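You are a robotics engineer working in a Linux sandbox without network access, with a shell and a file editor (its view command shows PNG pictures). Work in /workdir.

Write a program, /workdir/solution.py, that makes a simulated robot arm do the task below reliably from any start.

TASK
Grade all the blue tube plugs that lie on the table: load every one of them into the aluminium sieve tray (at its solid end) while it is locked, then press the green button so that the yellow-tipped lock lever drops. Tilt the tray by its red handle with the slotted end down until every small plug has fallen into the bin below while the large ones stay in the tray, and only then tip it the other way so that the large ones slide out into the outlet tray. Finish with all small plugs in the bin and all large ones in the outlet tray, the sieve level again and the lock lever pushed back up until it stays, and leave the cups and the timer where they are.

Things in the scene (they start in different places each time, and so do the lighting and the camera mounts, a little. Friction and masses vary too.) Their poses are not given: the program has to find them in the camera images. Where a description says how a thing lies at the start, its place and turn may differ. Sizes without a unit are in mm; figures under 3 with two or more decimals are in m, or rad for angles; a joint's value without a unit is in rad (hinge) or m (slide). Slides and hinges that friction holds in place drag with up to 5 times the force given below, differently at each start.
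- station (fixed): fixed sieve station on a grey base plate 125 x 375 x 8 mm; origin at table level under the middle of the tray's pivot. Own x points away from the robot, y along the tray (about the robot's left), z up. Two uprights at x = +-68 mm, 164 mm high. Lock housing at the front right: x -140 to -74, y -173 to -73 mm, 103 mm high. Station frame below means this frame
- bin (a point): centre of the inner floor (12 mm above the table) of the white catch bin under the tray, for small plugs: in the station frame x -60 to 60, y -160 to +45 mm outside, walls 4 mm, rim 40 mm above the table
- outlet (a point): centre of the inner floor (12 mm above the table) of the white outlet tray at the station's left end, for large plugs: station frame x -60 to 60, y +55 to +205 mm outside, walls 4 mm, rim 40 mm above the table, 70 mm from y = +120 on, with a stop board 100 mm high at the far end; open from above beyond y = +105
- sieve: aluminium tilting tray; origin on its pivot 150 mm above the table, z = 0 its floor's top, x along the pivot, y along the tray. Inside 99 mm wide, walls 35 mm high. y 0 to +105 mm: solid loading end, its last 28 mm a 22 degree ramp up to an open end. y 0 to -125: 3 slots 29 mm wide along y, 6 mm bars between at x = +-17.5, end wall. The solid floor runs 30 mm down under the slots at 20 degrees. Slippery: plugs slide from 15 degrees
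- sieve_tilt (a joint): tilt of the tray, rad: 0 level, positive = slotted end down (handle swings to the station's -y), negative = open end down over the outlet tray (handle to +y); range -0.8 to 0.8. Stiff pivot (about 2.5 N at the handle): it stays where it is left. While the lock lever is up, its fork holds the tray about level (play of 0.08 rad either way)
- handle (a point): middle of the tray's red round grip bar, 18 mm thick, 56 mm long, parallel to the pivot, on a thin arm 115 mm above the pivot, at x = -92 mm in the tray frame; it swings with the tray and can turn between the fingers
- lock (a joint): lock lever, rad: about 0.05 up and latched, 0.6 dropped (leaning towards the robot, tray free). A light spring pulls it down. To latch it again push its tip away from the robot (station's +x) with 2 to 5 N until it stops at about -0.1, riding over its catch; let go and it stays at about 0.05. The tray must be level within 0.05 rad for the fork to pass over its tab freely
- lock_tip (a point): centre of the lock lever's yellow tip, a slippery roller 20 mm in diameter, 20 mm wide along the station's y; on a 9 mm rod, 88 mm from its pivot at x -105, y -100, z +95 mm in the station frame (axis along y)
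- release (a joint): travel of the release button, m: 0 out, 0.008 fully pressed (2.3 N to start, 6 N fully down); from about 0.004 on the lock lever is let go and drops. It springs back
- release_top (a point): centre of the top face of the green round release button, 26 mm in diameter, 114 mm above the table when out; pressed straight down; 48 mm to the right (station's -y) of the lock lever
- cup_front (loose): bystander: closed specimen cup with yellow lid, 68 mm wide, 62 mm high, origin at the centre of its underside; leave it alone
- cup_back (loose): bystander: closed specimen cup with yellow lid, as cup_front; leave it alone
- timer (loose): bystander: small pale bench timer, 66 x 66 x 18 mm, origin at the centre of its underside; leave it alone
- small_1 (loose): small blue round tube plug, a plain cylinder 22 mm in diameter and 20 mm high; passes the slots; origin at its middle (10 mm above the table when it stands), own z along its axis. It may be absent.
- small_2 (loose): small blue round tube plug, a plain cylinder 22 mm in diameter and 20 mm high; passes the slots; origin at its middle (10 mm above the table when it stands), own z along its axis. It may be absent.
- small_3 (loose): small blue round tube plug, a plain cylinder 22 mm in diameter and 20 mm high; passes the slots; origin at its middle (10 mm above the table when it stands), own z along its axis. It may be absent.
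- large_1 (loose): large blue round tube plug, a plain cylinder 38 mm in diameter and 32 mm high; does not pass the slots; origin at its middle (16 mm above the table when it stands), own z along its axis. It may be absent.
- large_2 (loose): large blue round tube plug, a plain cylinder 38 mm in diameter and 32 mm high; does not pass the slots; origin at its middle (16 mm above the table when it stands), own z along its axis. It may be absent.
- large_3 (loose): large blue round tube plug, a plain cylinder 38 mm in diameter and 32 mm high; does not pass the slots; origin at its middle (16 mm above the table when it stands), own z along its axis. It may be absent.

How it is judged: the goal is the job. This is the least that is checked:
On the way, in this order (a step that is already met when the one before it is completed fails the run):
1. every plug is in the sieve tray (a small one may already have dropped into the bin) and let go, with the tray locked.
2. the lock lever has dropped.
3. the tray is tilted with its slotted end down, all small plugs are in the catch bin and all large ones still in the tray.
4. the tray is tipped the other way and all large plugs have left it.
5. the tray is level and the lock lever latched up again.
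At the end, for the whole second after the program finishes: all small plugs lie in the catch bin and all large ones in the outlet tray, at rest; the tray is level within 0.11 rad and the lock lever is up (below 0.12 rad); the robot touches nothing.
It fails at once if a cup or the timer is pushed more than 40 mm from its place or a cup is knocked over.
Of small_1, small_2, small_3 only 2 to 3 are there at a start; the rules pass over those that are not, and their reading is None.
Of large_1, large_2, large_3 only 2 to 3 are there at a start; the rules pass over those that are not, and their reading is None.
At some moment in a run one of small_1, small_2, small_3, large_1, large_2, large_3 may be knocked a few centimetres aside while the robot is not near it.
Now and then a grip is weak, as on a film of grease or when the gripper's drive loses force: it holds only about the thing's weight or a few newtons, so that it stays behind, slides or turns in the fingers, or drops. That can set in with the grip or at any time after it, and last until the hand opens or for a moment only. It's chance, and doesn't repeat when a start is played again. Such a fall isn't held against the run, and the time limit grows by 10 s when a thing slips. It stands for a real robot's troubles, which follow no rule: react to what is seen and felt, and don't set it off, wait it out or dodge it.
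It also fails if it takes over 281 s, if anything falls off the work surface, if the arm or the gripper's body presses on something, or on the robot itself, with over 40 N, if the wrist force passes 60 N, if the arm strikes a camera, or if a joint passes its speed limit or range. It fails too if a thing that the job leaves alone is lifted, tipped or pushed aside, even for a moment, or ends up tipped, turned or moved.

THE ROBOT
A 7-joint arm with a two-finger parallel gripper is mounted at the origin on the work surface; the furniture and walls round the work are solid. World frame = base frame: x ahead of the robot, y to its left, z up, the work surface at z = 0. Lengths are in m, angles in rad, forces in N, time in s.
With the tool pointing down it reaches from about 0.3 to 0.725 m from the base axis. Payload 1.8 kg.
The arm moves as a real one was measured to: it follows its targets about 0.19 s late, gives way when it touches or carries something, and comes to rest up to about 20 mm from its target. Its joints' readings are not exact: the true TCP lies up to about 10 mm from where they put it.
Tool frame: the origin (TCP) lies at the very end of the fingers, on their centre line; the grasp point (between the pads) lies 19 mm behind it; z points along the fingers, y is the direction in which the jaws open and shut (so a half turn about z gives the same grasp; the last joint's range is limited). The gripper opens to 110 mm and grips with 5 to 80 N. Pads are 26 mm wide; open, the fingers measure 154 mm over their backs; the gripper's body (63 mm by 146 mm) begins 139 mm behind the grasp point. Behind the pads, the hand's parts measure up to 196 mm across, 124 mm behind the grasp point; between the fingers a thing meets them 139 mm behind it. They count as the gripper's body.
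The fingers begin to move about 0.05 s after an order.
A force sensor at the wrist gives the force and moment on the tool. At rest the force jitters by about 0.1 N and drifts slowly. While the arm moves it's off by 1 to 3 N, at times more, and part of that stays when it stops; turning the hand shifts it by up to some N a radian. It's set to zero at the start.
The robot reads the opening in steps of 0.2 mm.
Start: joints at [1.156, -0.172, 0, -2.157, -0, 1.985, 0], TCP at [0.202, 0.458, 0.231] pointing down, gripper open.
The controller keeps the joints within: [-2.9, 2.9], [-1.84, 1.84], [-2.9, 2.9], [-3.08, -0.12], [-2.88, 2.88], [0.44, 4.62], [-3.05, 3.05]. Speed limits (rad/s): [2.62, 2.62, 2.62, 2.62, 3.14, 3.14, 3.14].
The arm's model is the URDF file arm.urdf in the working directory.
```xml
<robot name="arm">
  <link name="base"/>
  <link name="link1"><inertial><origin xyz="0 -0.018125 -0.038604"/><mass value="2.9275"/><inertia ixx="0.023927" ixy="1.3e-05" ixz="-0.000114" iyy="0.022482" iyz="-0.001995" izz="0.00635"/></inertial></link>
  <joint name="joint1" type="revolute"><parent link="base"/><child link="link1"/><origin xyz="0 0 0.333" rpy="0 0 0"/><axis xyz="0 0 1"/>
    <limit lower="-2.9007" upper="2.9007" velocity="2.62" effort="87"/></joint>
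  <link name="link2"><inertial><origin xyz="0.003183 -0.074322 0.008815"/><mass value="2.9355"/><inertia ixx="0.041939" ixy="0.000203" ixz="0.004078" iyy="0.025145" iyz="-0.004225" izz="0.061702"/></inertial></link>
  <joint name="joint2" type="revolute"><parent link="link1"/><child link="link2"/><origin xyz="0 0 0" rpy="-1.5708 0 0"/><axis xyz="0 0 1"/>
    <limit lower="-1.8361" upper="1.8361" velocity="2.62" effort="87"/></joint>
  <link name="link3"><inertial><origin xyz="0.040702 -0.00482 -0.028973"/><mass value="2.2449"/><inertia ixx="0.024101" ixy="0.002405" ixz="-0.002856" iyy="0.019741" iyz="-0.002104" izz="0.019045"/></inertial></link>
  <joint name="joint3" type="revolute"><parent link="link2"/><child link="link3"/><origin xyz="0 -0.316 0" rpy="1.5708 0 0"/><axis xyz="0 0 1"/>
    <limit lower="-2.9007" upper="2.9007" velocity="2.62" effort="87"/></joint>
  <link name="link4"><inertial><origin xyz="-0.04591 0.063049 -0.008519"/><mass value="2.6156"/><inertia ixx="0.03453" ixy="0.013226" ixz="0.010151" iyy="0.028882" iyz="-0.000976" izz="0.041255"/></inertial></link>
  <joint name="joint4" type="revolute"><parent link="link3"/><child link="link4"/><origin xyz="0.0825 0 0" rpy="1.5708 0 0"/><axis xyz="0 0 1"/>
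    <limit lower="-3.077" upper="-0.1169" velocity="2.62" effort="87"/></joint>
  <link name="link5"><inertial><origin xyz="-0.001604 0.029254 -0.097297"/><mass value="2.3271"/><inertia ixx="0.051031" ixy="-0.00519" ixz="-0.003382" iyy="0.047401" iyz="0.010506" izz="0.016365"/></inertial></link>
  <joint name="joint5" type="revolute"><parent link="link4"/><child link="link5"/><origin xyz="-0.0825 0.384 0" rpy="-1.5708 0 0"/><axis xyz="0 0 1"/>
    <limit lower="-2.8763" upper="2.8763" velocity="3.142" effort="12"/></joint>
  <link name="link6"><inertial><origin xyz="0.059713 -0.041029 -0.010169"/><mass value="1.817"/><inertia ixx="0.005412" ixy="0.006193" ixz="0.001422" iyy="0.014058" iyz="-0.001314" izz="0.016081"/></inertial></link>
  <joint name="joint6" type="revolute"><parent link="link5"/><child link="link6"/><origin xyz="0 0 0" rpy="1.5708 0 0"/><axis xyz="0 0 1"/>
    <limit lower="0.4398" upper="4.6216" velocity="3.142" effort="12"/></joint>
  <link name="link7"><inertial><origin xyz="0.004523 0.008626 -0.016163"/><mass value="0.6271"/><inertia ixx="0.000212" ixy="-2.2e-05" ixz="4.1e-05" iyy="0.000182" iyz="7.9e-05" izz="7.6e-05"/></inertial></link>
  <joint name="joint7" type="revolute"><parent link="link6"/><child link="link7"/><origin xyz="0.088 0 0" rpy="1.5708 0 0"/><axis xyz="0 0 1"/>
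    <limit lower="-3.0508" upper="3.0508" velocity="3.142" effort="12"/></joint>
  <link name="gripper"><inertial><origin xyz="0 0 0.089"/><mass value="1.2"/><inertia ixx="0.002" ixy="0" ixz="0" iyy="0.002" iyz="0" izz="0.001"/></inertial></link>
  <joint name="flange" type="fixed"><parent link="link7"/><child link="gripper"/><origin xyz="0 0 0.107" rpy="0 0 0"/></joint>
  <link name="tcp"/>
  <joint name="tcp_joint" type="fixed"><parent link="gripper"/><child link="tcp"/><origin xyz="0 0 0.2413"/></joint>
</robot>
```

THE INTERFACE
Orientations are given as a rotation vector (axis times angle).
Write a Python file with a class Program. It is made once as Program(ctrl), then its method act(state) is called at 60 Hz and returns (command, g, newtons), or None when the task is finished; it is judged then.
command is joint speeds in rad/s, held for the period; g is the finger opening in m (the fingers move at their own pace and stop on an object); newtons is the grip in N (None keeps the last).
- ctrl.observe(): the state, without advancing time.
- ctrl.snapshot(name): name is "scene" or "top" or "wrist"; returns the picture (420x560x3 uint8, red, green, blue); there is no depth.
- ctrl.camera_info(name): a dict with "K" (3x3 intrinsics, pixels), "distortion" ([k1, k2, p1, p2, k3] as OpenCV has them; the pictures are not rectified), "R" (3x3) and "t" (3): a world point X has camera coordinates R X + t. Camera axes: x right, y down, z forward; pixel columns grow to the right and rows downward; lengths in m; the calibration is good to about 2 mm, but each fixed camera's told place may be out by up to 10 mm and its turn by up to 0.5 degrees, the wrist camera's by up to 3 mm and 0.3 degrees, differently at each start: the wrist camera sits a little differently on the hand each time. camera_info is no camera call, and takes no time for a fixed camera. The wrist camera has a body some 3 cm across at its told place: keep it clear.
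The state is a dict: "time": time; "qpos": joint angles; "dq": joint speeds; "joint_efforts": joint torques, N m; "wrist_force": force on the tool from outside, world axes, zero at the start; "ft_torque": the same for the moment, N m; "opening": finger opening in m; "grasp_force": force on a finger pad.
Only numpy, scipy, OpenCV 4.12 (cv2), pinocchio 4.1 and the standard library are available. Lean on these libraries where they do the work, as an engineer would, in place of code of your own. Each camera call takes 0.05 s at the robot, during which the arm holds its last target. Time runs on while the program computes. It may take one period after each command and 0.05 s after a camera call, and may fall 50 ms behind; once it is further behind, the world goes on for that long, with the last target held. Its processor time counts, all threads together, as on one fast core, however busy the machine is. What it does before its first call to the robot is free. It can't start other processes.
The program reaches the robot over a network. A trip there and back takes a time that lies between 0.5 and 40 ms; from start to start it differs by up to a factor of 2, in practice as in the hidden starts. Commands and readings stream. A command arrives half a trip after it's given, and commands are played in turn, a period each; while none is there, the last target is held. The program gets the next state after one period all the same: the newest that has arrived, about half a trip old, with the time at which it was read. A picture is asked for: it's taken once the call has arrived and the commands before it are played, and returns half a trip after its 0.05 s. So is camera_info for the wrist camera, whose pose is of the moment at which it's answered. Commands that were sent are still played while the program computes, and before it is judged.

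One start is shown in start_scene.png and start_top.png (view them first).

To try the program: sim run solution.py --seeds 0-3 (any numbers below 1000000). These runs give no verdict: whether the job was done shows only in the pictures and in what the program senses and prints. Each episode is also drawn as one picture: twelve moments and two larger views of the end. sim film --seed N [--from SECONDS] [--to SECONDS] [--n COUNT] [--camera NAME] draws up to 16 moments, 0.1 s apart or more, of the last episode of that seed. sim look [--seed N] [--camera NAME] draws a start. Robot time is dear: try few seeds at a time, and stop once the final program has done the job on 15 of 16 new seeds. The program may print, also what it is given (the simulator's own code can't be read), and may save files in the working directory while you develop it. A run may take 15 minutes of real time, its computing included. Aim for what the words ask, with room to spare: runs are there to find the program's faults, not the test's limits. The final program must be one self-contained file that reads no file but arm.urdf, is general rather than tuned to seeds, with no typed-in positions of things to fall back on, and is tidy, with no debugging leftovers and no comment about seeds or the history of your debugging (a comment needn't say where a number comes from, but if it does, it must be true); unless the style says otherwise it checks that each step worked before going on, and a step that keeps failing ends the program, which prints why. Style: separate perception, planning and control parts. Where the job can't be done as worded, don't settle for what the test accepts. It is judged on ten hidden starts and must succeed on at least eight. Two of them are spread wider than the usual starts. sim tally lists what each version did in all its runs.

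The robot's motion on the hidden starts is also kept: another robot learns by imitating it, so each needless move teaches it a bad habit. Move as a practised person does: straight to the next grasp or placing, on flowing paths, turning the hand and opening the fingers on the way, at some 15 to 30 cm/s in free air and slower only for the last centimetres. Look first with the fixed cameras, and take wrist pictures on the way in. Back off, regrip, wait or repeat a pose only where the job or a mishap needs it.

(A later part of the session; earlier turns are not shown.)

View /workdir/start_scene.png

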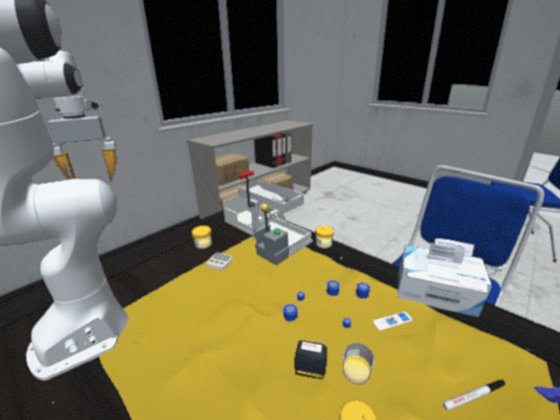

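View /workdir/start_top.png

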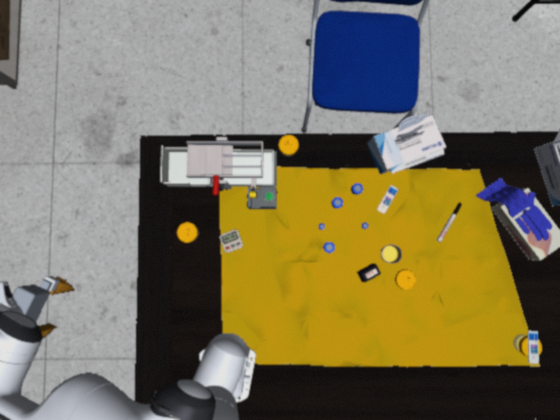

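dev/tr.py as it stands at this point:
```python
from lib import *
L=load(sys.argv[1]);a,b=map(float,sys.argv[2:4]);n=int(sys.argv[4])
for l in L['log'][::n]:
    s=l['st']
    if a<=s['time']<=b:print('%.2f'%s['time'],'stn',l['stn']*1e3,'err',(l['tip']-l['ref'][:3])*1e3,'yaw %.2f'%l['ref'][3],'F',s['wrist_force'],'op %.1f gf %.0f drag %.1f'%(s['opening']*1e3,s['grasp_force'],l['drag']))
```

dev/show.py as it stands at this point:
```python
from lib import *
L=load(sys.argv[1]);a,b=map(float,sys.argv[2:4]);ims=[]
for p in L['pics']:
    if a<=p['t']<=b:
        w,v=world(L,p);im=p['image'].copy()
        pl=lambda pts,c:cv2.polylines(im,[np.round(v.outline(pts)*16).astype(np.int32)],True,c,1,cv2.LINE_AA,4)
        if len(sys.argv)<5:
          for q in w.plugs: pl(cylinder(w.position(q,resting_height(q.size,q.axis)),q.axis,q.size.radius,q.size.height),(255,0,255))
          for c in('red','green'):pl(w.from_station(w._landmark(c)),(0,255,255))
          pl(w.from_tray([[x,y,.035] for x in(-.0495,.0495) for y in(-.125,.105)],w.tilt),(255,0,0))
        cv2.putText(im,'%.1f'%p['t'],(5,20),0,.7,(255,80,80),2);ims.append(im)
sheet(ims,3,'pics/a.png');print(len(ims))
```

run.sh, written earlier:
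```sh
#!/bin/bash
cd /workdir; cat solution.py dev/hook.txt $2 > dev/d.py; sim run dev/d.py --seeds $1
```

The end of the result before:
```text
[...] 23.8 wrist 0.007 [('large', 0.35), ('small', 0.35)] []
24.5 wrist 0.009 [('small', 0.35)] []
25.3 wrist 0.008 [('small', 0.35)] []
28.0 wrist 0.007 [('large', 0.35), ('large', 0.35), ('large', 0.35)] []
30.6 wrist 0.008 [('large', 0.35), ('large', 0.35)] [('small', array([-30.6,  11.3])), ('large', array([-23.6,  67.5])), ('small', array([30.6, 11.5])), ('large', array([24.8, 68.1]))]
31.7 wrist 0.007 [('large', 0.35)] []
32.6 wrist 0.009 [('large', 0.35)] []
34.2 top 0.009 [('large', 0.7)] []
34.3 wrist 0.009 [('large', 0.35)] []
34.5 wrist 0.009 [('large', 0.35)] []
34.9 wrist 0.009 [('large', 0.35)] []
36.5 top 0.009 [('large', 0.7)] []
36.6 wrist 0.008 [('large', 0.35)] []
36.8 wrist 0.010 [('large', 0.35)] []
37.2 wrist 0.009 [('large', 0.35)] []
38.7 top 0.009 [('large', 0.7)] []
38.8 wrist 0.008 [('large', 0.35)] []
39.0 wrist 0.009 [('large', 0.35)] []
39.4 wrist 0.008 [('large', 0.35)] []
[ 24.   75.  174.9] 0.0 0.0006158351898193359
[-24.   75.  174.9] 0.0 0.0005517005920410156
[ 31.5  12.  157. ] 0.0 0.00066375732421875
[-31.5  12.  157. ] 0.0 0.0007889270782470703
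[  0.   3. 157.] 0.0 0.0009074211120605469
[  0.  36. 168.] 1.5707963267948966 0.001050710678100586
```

```bash
cd /workdir; dev/run.sh 0,4
```

```text
seed 0: ran (58.38 s, 0.11 s of it while the program computed)
  peaks (forces smoothed over 0.04 s; joint_speed as a share of its limit): {'wrist_N': 14.18, 'joint_speed': 0.52}
  printed:
       0.2 s  found 2 small and 3 large plugs
    pid 1502
       8.5 s  loaded a large plug
      15.7 s  loaded a large plug
      22.8 s  loaded a small plug
      29.6 s  loaded a small plug
      37.0 s  loaded a large plug
      41.0 s  the lock lever has dropped
      53.2 s  tilt 0.017
      57.0 s  the sieve is level and locked
      57.0 s  done
seed 4: ran (64.65 s, 0.15 s of it while the program computed)
  peaks (forces smoothed over 0.04 s; joint_speed as a share of its limit): {'wrist_N': 14.83, 'joint_speed': 0.52}
  printed:
       0.2 s  found 3 small and 3 large plugs
    pid 1503
       8.8 s  loaded a large plug
      15.7 s  loaded a large plug
      22.3 s  loaded a small plug
      28.8 s  loaded a small plug
      36.2 s  loaded a small plug
      43.4 s  loaded a large plug
      47.4 s  the lock lever has dropped
      59.4 s  tilt -0.004
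      63.2 s  the sieve is level and locked
      63.2 s  done
seed 0 drawn, picture: /workdir/pics/film_13_0.png
seed 4 drawn, picture: /workdir/pics/film_13_4.png
2 run
```

View /workdir/pics/film_13_4.png

```bash
cd /workdir; python3 dev/tr.py 1503 45 64 7; python3 dev/show.py 1502 36 58 raw; cp pics/a.png pics/b.png; python3 dev/show.py 1503 43 64 raw
```

View /workdir/pics/a.png

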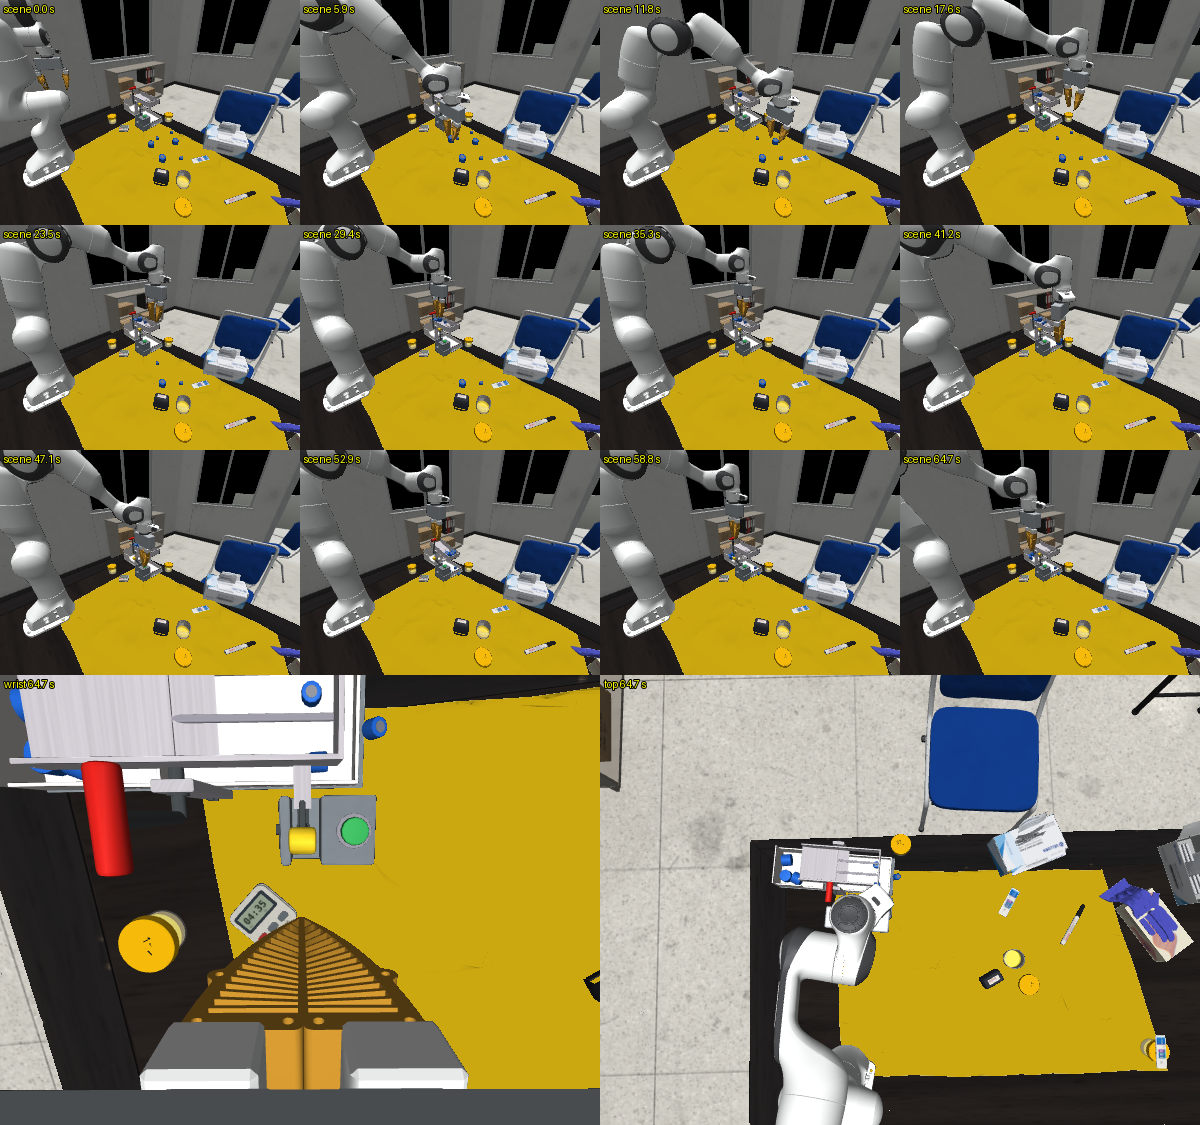

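```text
45.05 stn [ -66.2 -107.3  228. ] err [-0.2  0.3 -0. ] yaw -0.83 F [-0.6  1.   0.3] op 0.5 gf 0 drag 0.0
45.22 stn [ -77.9 -119.7  228. ] err [-0.2  0.1 -0. ] yaw -0.61 F [0.1 1.1 0.2] op 0.5 gf 0 drag 0.0
45.33 stn [ -86.  -128.2  228.1] err [-0.1  0.1  0.1] yaw -0.46 F [0.5 0.7 0.5] op 0.5 gf 0 drag 0.0
45.45 stn [ -94.  -136.4  228. ] err [0.1 0.3 0.1] yaw -0.31 F [-0.4  0.3  0.4] op 0.5 gf 0 drag 0.0
45.57 stn [-101.  -143.6  224.3] err [ 0.1  0.4 -0.3] yaw -0.18 F [-0.  -0.2  0.9] op 0.5 gf 0 drag 0.0
45.68 stn [-104.7 -147.2  210. ] err [-0.3  0.4 -0.3] yaw -0.12 F [-0.3 -0.2  1.1] op 0.5 gf 0 drag 0.0
45.80 stn [-105.9 -147.8  187.2] err [-0.9  0.4  0.7] yaw -0.11 F [ 0.2 -0.2  0.1] op 0.5 gf 0 drag 0.0
45.92 stn [-105.5 -148.   162.1] err [-0.5  0.1  1. ] yaw -0.11 F [0.1 0.6 0.2] op 0.5 gf 0 drag 0.0
46.03 stn [-105.1 -148.2  140.8] err [-0.1 -0.2  0.9] yaw -0.11 F [-0.3  0.3 -1.1] op 0.5 gf 0 drag 0.0
46.15 stn [-104.8 -148.3  128.4] err [ 0.1 -0.4  0.7] yaw -0.11 F [-0.1  0.  -0.7] op 0.5 gf 0 drag 0.0
46.27 stn [-104.7 -148.4  121.3] err [ 0.2 -0.4  0.5] yaw -0.11 F [-0.3  0.2 -0. ] op 0.5 gf 0 drag 0.0
46.38 stn [-104.6 -148.5  114.7] err [ 0.3 -0.5  0.4] yaw -0.11 F [-0.1  0.3 -0.2] op 0.5 gf 0 drag 0.0
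46.50 stn [-104.5 -148.5  109.4] err [ 0.4 -0.6  1.5] yaw -0.11 F [-0.7  1.1  3.2] op 0.5 gf 2 drag 0.0
46.62 stn [-104.4 -148.6  106. ] err [ 0.6 -0.7  4.5] yaw -0.11 F [-1.3  1.1  4.9] op 0.5 gf 3 drag 0.0
46.73 stn [-104.2 -148.6  103.7] err [ 0.8 -0.7  9.7] yaw -0.11 F [-2.8  1.8 10.5] op 0.5 gf 6 drag 0.0
46.85 stn [-104.  -148.7  103.8] err [ 0.9 -0.8  9.9] yaw -0.11 F [-3.2  1.9 10.1] op 0.5 gf 5 drag 0.0
46.97 stn [-104.  -148.7  103.9] err [ 0.9 -0.8  9.9] yaw -0.11 F [-3.2  1.8  9.4] op 0.5 gf 5 drag 0.0
47.08 stn [-104.1 -148.7  106. ] err [ 0.8 -0.8  8.7] yaw -0.11 F [-1.6  1.3  3.2] op 0.5 gf 2 drag 0.0
47.20 stn [-104.4 -148.5  118. ] err [ 0.5 -0.6  6.4] yaw -0.11 F [-0.3  0.1 -1. ] op 0.5 gf 0 drag 0.0
47.32 stn [-104.1 -148.3  147.9] err [ 0.8 -0.4 12.5] yaw -0.11 F [-0.7  0.9 -0.2] op 0.5 gf 0 drag 0.0
47.48 stn [-103.3 -148.3  172.2] err [ 1.7 -0.5  0.1] yaw -0.11 F [ 0.4 -0.  -0.7] op 0.5 gf 0 drag 0.0
47.60 stn [-103.1 -148.1  197. ] err [ 1.9 -0.3 -0.7] yaw -0.11 F [-0.1  0.6 -0.4] op 26.4 gf 0 drag 0.0
47.72 stn [-102.8 -148.   223.9] err [ 2.1 -0.3 -0.1] yaw -0.11 F [-0.2  0.2 -1.1] op 53.0 gf 0 drag 0.0
47.88 stn [-103.1 -148.1  267.8] err [ 1.8 -0.3  1.2] yaw -0.11 F [0.5 1.1 1.1] op 55.9 gf 0 drag 0.0
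48.00 stn [-102.8 -147.7  293.5] err [ 1.9 -0.8  0.9] yaw -0.11 F [-0.3 -1.1  2. ] op 55.9 gf 0 drag 0.0
48.12 stn [-101.5 -138.4  304.1] err [ 0.8 -1.5  0.3] yaw -0.11 F [-0.7 -1.7  1.7] op 55.9 gf 0 drag 0.0
48.23 stn [ -96.7 -112.6  305.7] err [-0.1 -0.3  0.7] yaw -0.11 F [-0.6 -0.6  0.9] op 55.9 gf 0 drag 0.0
48.35 stn [-89.  -80.1 305.6] err [0.4 0.7 0.6] yaw -0.11 F [ 0.1  0.3 -0.6] op 55.9 gf 0 drag 0.0
48.47 stn [-81.  -47.9 305.1] err [0.9 1.  0.1] yaw -0.11 F [ 0.9  0.6 -0.3] op 55.9 gf 0 drag 0.0
48.58 stn [-74.  -19.1 303.8] err [ 1.   0.5 -0.4] yaw -0.11 F [ 0.9  2.1 -0.1] op 55.9 gf 0 drag 0.0
48.70 stn [-72.3  -2.9 298.6] err [-1.4 -0.1 -0.8] yaw -0.11 F [-0.2  1.9 -0.2] op 55.9 gf 0 drag 0.0
48.82 stn [-70.3   0.7 289.9] err [-0.4 -0.3  0.4] yaw -0.11 F [0.6 0.8 0.5] op 55.9 gf 0 drag 0.0
48.93 stn [-70.    0.8 278. ] err [ 0.  -0.4  0.1] yaw -0.11 F [ 0.5  0.5 -0.3] op 55.9 gf 0 drag 0.0
49.05 stn [-70.3   0.7 265.7] err [-0.4 -0.4 -0.4] yaw -0.11 F [ 0.5  0.8 -0.3] op 55.9 gf 0 drag 0.0
49.17 stn [-70.5   0.7 255.3] err [-0.5 -0.4 -0.5] yaw -0.11 F [-0.2  0.6 -0.8] op 55.9 gf 0 drag 0.0
49.28 stn [-70.5   0.7 249.9] err [-0.5 -0.4 -0.1] yaw -0.11 F [ 0.1  0.4 -0.8] op 55.9 gf 0 drag 0.0
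49.40 stn [-70.3   0.9 249.1] err [-0.4 -0.3  0.1] yaw -0.11 F [0.3 0.5 0.1] op 41.8 gf 0 drag 0.0
49.57 stn [-70.3   0.9 249.1] err [-0.4 -0.3  0.1] yaw -0.11 F [ 0.3 -0.4  0. ] op 12.9 gf 30 drag 0.0
49.68 stn [-70.3   0.9 249.1] err [-0.3 -0.   0.1] yaw -0.11 F [ 0.4 -0.2 -0. ] op 12.9 gf 30 drag 0.0
49.80 stn [-70.3   0.5 249.1] err [-0.1  1.7  0.1] yaw -0.11 F [0.3 3.  0.3] op 12.9 gf 30 drag 0.1
49.92 stn [-70.3   0.2 249.1] err [0.4 6.3 0.2] yaw -0.11 F [-0.   5.8  0.9] op 12.9 gf 30 drag 0.7
50.03 stn [-70.3   0.1 249. ] err [ 1.1 12.1  0.6] yaw -0.11 F [-0.   7.9  1.5] op 12.9 gf 30 drag 2.2
50.15 stn [-70.2  -0.5 249. ] err [ 1.7 17.5  1.4] yaw -0.11 F [0.4 9.8 1.1] op 12.9 gf 30 drag 4.5
50.27 stn [-70.2  -4.9 248.9] err [ 1.9 19.   2.4] yaw -0.11 F [ 0.2 10.9  1.5] op 12.9 gf 30 drag 7.4
50.38 stn [-70.1 -12.5 248.4] err [ 1.8 17.2  3.3] yaw -0.11 F [ 0.6 12.   1.4] op 12.9 gf 30 drag 10.2
50.50 stn [-70.  -21.5 247.1] err [ 1.6 14.   3.8] yaw -0.11 F [ 0.9 12.3  2.7] op 12.9 gf 30 drag 12.6
50.62 stn [-69.9 -30.7 245.3] err [ 1.3 10.5  3.9] yaw -0.11 F [ 0.9 13.   4.1] op 12.9 gf 30 drag 14.5
50.73 stn [-69.9 -40.1 242.9] err [0.9 6.7 3.9] yaw -0.11 F [ 1.2 12.3  4.2] op 12.9 gf 30 drag 15.9
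50.85 stn [-69.9 -53.  237.5] err [ 0.1 -0.7  1. ] yaw -0.11 F [ 3.8 10.5  0.2] op 12.9 gf 30 drag 16.5
50.97 stn [-69.9 -63.9 231.1] err [-0.6 -6.8 -2.7] yaw -0.11 F [3.8 9.7 0.4] op 12.9 gf 30 drag 15.8
51.08 stn [-70.1 -70.6 226. ] err [ -1.3 -10.9  -6.3] yaw -0.11 F [3.3 7.7 1.8] op 12.9 gf 30 drag 14.2
51.26 stn [-70.3 -73.1 223.7] err [ -1.8 -12.9  -8.4] yaw -0.11 F [3.1 7.1 2.9] op 13.0 gf 30 drag 13.4
51.38 stn [-70.3 -73.1 223.6] err [ -1.8 -12.9  -8.4] yaw -0.11 F [3.1 7.  3.2] op 13.0 gf 30 drag 13.4
51.54 stn [-70.3 -73.1 223.7] err [ -1.8 -12.9  -8.4] yaw -0.11 F [3.1 7.1 3.1] op 13.0 gf 30 drag 13.4
51.66 stn [-70.3 -73.1 223.7] err [ -1.8 -12.9  -8.4] yaw -0.11 F [3.1 7.1 3.2] op 13.0 gf 30 drag 13.4
51.83 stn [-70.3 -73.1 223.6] err [ -1.8 -12.9  -8.4] yaw -0.11 F [3.1 7.  3.1] op 13.0 gf 30 drag 13.4
51.94 stn [-70.3 -73.1 223.6] err [ -1.8 -12.9  -8.4] yaw -0.11 F [3.  7.  3.3] op 13.0 gf 30 drag 13.4
52.06 stn [-70.3 -73.1 223.6] err [ -1.8 -12.9  -8.4] yaw -0.11 F [3.1 7.  3.3] op 13.0 gf 30 drag 13.7
52.23 stn [-70.2 -72.7 223.8] err [ -1.6 -12.6  -8.3] yaw -0.11 F [1.5 2.8 0.7] op 12.9 gf 30 drag 16.0
52.34 stn [-69.7 -71.  224.7] err [ -1.  -12.1  -8.1] yaw -0.11 F [-2.8 -9.2 -6.1] op 13.0 gf 30 drag 18.2
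52.46 stn [-69.8 -64.3 229.7] err [-0.8 -9.  -5.2] yaw -0.11 F [ -2.8 -10.7  -7.8] op 13.0 gf 30 drag 20.0
52.58 stn [-69.9 -50.8 238.1] err [-0.  -0.7  0.6] yaw -0.11 F [ -2.9 -10.9  -7.1] op 13.0 gf 30 drag 20.0
52.69 stn [-70.1 -38.  244.6] err [0.6 6.5 4.5] yaw -0.11 F [ -2.1 -11.   -7.1] op 13.0 gf 30 drag 19.3
52.81 stn [-70.3 -28.4 248.2] err [ 0.9 10.5  6. ] yaw -0.11 F [ -2.1 -11.9  -4.7] op 13.0 gf 30 drag 17.8
52.92 stn [-70.4 -22.7 249.9] err [ 0.7 10.7  5.8] yaw -0.11 F [ -1.5 -12.2  -3.3] op 13.0 gf 30 drag 16.0
53.04 stn [-70.5 -21.  250.2] err [0.5 8.6 5.1] yaw -0.11 F [ -1.7 -12.5  -2.1] op 13.0 gf 30 drag 14.4
53.21 stn [-70.5 -21.  250.2] err [0.3 7.4 4.8] yaw -0.11 F [ -1.3 -12.4  -2.2] op 13.0 gf 30 drag 12.9
53.33 stn [-70.5 -21.1 250.2] err [0.3 7.3 4.7] yaw -0.11 F [ -1.2 -11.9  -2.3] op 13.0 gf 30 drag 11.7
53.44 stn [-70.5 -21.1 250.2] err [0.1 5.6 4.3] yaw -0.11 F [ -0.9 -12.   -2.2] op 13.0 gf 30 drag 10.6
53.56 stn [-70.6 -21.  250.2] err [-0.4  1.3  3.3] yaw -0.11 F [ -1.  -12.9  -2. ] op 13.0 gf 30 drag 10.0
53.67 stn [-70.6 -20.8 250.2] err [-1.1 -4.3  2.4] yaw -0.11 F [ -0.9 -13.5  -2.1] op 13.0 gf 30 drag 10.2
53.79 stn [-70.6 -19.  250.7] err [-1.5 -8.6  2.1] yaw -0.11 F [ -1.5 -13.7  -2. ] op 13.0 gf 30 drag 11.2
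53.91 stn [-70.6 -14.5 251.6] err [-1.7 -9.7  2.7] yaw -0.11 F [ -2.1 -13.6  -0.2] op 13.0 gf 30 drag 12.6
54.02 stn [-70.6  -9.5 252.5] err [-1.6 -8.4  3.6] yaw -0.11 F [ -2.1 -13.3   0.2] op 13.0 gf 30 drag 13.9
54.14 stn [-70.7  -5.9 253. ] err [-1.4 -5.8  4. ] yaw -0.11 F [ -2.6 -13.3   1.1] op 13.0 gf 30 drag 14.9
54.26 stn [-70.7  -2.9 253.4] err [-1.1 -2.8  4.4] yaw -0.11 F [ -2.  -13.2   1.3] op 13.0 gf 30 drag 15.6
54.42 stn [-70.8   0.4 253.6] err [-0.8  0.4  4.6] yaw -0.11 F [ -1.9 -13.2   2. ] op 13.0 gf 30 drag 15.7
54.54 stn [-70.8   1.7 253.7] err [-0.7  1.4  4.7] yaw -0.11 F [ -2.7 -13.6   3.7] op 13.0 gf 30 drag 15.6
54.66 stn [-70.9   4.6 253.8] err [-0.7  1.8  4.9] yaw -0.11 F [ -3.2 -13.4   4.7] op 13.0 gf 30 drag 15.4
54.77 stn [-70.9   9.7 253.8] err [-0.7  1.8  5.1] yaw -0.11 F [ -3.  -13.1   3.2] op 13.0 gf 30 drag 15.2
54.89 stn [-71.   15.6 253.6] err [-0.8  1.7  5.5] yaw -0.11 F [ -2.9 -13.    3.4] op 13.0 gf 30 drag 15.0
55.01 stn [-71.1  21.4 253.1] err [-1.   1.6  5.9] yaw -0.11 F [ -2.  -12.7   4.4] op 13.0 gf 30 drag 14.9
55.12 stn [-71.3  27.2 252.2] err [-1.1  1.4  6.1] yaw -0.11 F [ -1.5 -12.2   5.5] op 13.0 gf 30 drag 14.9
55.24 stn [-71.3  33.2 250.9] err [-1.2  1.6  6.4] yaw -0.11 F [ -2.5 -12.5   7.1] op 13.0 gf 30 drag 15.0
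55.36 stn [-71.4  39.3 249.3] err [-1.2  1.9  6.6] yaw -0.11 F [ -2.9 -11.3   7.9] op 13.0 gf 30 drag 15.1
55.48 stn [-71.5  45.5 247.3] err [-1.2  2.5  6.7] yaw -0.11 F [ -2.4 -11.5   8.1] op 13.0 gf 30 drag 15.1
55.59 stn [-71.6  51.7 244.8] err [-1.2  3.2  6.6] yaw -0.11 F [ -2.2 -11.    8. ] op 13.0 gf 30 drag 15.2
55.71 stn [-71.6  57.8 241.9] err [-1.2  3.9  6.4] yaw -0.11 F [ -2.2 -10.2   8.7] op 13.0 gf 30 drag 15.2
55.83 stn [-71.7  64.  238.4] err [-1.2  4.8  5.9] yaw -0.11 F [-2.6 -9.5  9.8] op 13.0 gf 30 drag 15.2
55.94 stn [-71.8  72.5 231.8] err [-0.9  8.2  2.6] yaw -0.11 F [-0.7 -7.1  6. ] op 13.0 gf 30 drag 14.8
56.06 stn [-71.8  81.2 223.6] err [-0.5 12.  -2.2] yaw -0.11 F [-0.4 -5.7  6.4] op 13.0 gf 30 drag 13.6
56.17 stn [-71.9  84.3 219.2] err [-0.7 10.5 -2.9] yaw -0.11 F [-0.5 -8.2  7.7] op 13.0 gf 30 drag 12.0
56.29 stn [-71.8  84.2 218.1] err [-1.   7.1 -1.2] yaw -0.11 F [-0.8 -7.1  8.5] op 12.9 gf 30 drag 11.0
56.41 stn [-71.8  84.1 217.9] err [-1.1  6.  -0.3] yaw -0.11 F [-1.1 -6.7  8.9] op 12.9 gf 30 drag 10.3
56.58 stn [-71.8  84.1 217.9] err [-1.1  5.9 -0.2] yaw -0.11 F [-1.1 -6.5  8.9] op 12.9 gf 30 drag 10.3
56.69 stn [-71.8  84.1 217.9] err [-1.1  5.9 -0.2] yaw -0.11 F [-1.1 -6.5  8.9] op 12.9 gf 30 drag 10.3
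56.86 stn [-71.8  84.1 217.9] err [-1.1  5.9 -0.2] yaw -0.11 F [-1.1 -6.6  8.9] op 12.9 gf 30 drag 10.3
56.98 stn [-71.8  84.1 218. ] err [-1.1  5.9 -0.2] yaw -0.11 F [-1.2 -6.6  8.9] op 12.9 gf 30 drag 10.3
57.15 stn [-71.8  84.1 218. ] err [-1.1  5.9 -0.2] yaw -0.11 F [-1.2 -6.5  8.9] op 12.9 gf 30 drag 10.3
57.27 stn [-71.8  84.1 217.9] err [-1.1  5.9 -0.2] yaw -0.11 F [-1.1 -6.6  8.9] op 12.9 gf 30 drag 10.3
57.38 stn [-71.8  84.1 217.9] err [-1.1  5.9 -0.2] yaw -0.11 F [-1.1 -6.6  9. ] op 12.9 gf 30 drag 10.6
57.50 stn [-71.4  83.2 218.4] err [-0.9  5.   0.2] yaw -0.11 F [-1.2  2.8  0.9] op 12.9 gf 30 drag 11.2
57.62 stn [-71.2  82.3 219.1] err [-0.5  6.2 -1. ] yaw -0.11 F [-0.9  9.6 -5.7] op 12.9 gf 30 drag 11.8
57.73 stn [-71.1  77.5 223.7] err [-0.3  7.7 -1.7] yaw -0.11 F [-0.2 10.9 -6.6] op 12.9 gf 30 drag 12.7
57.85 stn [-71.   67.1 232.2] err [-0.2  7.   0.2] yaw -0.11 F [ 0.3 11.1 -7.1] op 12.9 gf 30 drag 13.7
57.97 stn [-70.9  55.4 240.2] err [-0.2  5.9  2.5] yaw -0.11 F [ 0.  11.7 -5.2] op 12.9 gf 30 drag 14.4
58.08 stn [-70.8  43.  246.9] err [-0.2  4.7  4.5] yaw -0.11 F [ 0.1 12.7 -2.9] op 12.9 gf 30 drag 14.8
58.20 stn [-70.6  29.9 252.2] err [-0.3  3.1  6.4] yaw -0.11 F [-0.6 13.5 -1.5] op 12.9 gf 30 drag 15.1
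58.32 stn [-70.5  16.5 255.8] err [-0.4  1.5  7.8] yaw -0.11 F [ 0.5 13.2 -0.6] op 12.9 gf 30 drag 15.2
58.43 stn [-70.5   5.  257.5] err [-0.5 -0.   8.6] yaw -0.11 F [ 0.3 12.3  1.3] op 12.9 gf 30 drag 15.2
58.55 stn [-70.5  -1.  257.8] err [-0.6 -1.6  8.8] yaw -0.11 F [ 0.5 12.5  3.1] op 12.9 gf 30 drag 15.0
58.72 stn [-70.5  -2.8 257.6] err [-0.8 -2.7  8.6] yaw -0.11 F [ 0.4 12.9  4.3] op 12.9 gf 30 drag 15.0
58.83 stn [-70.7  -1.4 257.5] err [-0.9 -1.3  8.5] yaw -0.11 F [2.1 0.  2. ] op 12.9 gf 30 drag 15.0
58.95 stn [-71.3  -1.4 256.9] err [-1.4 -1.3  7.9] yaw -0.11 F [0.4 0.4 0.5] op 27.2 gf 0 drag 15.0
59.07 stn [-73.9  -1.7 253.7] err [-4.  -1.3  4.7] yaw -0.11 F [ 0.4  0.6 -0.3] op 53.0 gf 0 drag 15.0
59.18 stn [-75.3  -1.9 252. ] err [-5.5 -1.3  2.8] yaw -0.11 F [-0.1  0.6 -0.8] op 55.7 gf 0 drag 15.0
59.30 stn [-71.7  -1.5 259.7] err [-1.9 -1.2  6. ] yaw -0.11 F [-0.1  0.5 -2.3] op 55.9 gf 0 drag 15.0
59.47 stn [-69.1  -1.  277.7] err [ 0.9 -0.9  0. ] yaw -0.11 F [0.6 0.8 0.9] op 55.9 gf 0 drag 15.0
59.58 stn [-71.9  -2.1 288.4] err [ 1.8  0.8 -1.3] yaw -0.11 F [1.9 1.3 2.1] op 55.9 gf 0 drag 15.0
59.70 stn [-87.9 -11.6 284.1] err [-0.   2.6 -1.4] yaw -0.11 F [1.9 2.4 0.9] op 55.9 gf 0 drag 15.0
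59.82 stn [-109.7  -28.8  271.9] err [ 0.4  2.9 -1.9] yaw -0.11 F [ 0.6  0.2 -0.1] op 23.7 gf 0 drag 15.0
59.93 stn [-133.4  -48.3  259. ] err [ 0.2  2.2 -2.2] yaw -0.11 F [ 0.3 -0.7 -0.3] op 2.2 gf 0 drag 15.0
60.05 stn [-157.1  -67.7  246.5] err [ 0.   1.6 -2.1] yaw -0.11 F [-0.2  0.1 -0.3] op 0.5 gf 0 drag 15.0
60.17 stn [-179.   -85.3  233.5] err [ 0.2  1.5 -1.8] yaw -0.11 F [-1.2 -0.1  0.8] op 0.5 gf 0 drag 15.0
60.28 stn [-192.   -95.8  216. ] err [ 0.5  1.5 -1.5] yaw -0.11 F [-1.3 -0.4  0.9] op 0.5 gf 0 drag 15.0
60.40 stn [-195.4  -98.3  193.4] err [ 0.4  1.6 -0.5] yaw -0.11 F [-0.2 -0.1 -0.4] op 0.5 gf 0 drag 15.0
60.52 stn [-194.   -98.8  171.5] err [0.7 1.1 0.7] yaw -0.11 F [-0.9  0.5 -0.7] op 0.5 gf 0 drag 15.0
60.63 stn [-187.7  -99.4  158.7] err [1.3 0.4 0.5] yaw -0.11 F [-1.1  0.7 -1.6] op 0.5 gf 0 drag 15.0
60.75 stn [-178.1 -100.1  155.1] err [ 0.4 -0.2 -0.6] yaw -0.11 F [ 0.   0.6 -0.7] op 0.5 gf 0 drag 15.0
60.87 stn [-166.2 -101.   154.9] err [ 0.5 -1.  -0.7] yaw -0.11 F [-2.1  0.6  0.7] op 0.5 gf 1 drag 15.0
60.98 stn [-155.8 -101.3  154.6] err [-0.6 -1.2 -1. ] yaw -0.11 F [-2.6 -0.   0.8] op 0.5 gf 1 drag 15.0
61.10 stn [-147.4 -100.7  154.8] err [-2.1 -0.4 -0.9] yaw -0.11 F [-2.6  0.3  0.6] op 0.5 gf 1 drag 15.0
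61.22 stn [-141.4  -99.9  155.2] err [-3.6  0.5 -0.4] yaw -0.11 F [-2.4  0.5  1.1] op 0.5 gf 1 drag 15.0
61.33 stn [-135.3  -99.5  155.6] err [-3.9  0.9 -0. ] yaw -0.11 F [-2.3  0.5  0.3] op 0.5 gf 1 drag 15.0
61.45 stn [-127.7  -99.2  155.9] err [-2.7  1.1  0.3] yaw -0.11 F [-1.7  0.3  0.6] op 0.5 gf 1 drag 15.0
61.57 stn [-120.8  -99.1  155.8] err [-2.2  1.2  0.2] yaw -0.11 F [-1.2  0.1  0.4] op 0.5 gf 1 drag 15.0
61.68 stn [-114.4  -99.   155.6] err [-2.3  1.2 -0. ] yaw -0.11 F [-2.6  0.4  1.9] op 0.5 gf 2 drag 15.0
61.80 stn [-114.   -98.8  154.9] err [-8.2  2.1 -0.7] yaw -0.11 F [-6.2  0.8  2.3] op 0.5 gf 3 drag 15.0
61.92 stn [-113.8  -98.7  155. ] err [-16.3   3.1  -0.6] yaw -0.11 F [-8.4  0.8  2.9] op 0.5 gf 4 drag 15.0
62.03 stn [-114.1  -98.7  154.9] err [-16.6   3.2  -0.7] yaw -0.11 F [-8.3  0.7  2.7] op 0.5 gf 4 drag 15.0
62.15 stn [-114.2  -98.6  154.9] err [-16.5   3.2  -0.8] yaw -0.11 F [-7.8  0.6  3.2] op 0.5 gf 4 drag 15.0
62.27 stn [-116.2  -98.5  155.2] err [-14.8   3.1  -0.8] yaw -0.11 F [-1.2 -0.3 -0.1] op 0.5 gf 1 drag 15.0
62.38 stn [-122.4  -98.3  155.9] err [-9.8  2.8 -1.1] yaw -0.11 F [-1.2 -0.5 -0.8] op 0.5 gf 1 drag 15.0
62.50 stn [-133.6  -97.7  156.3] err [-5.2  2.9 -2.1] yaw -0.11 F [-0.   0.2 -0.7] op 0.5 gf 0 drag 15.0
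62.62 stn [-143.8  -97.5  160.8] err [-0.2  2.5 -1.3] yaw -0.11 F [-0.5  1.  -1.3] op 0.5 gf 0 drag 15.0
62.73 stn [-151.1  -98.3  174.7] err [ 3.1  1.3 -0.3] yaw -0.11 F [ 0.2  0.8 -0.7] op 0.5 gf 0 drag 15.0
62.85 stn [-158.6  -98.9  196.5] err [ 2.1  0.9 -0.8] yaw -0.11 F [-0.5  1.2  0.1] op 0.5 gf 0 drag 15.0
62.97 stn [-163.4  -99.1  217.4] err [ 1.9  0.7 -0.4] yaw -0.11 F [-0.   0.2  1.5] op 0.5 gf 0 drag 15.0
63.08 stn [-165.1  -99.1  227.2] err [2.1 0.6 0.3] yaw -0.11 F [-0.1 -0.   1.1] op 0.5 gf 0 drag 15.0
17
17
```

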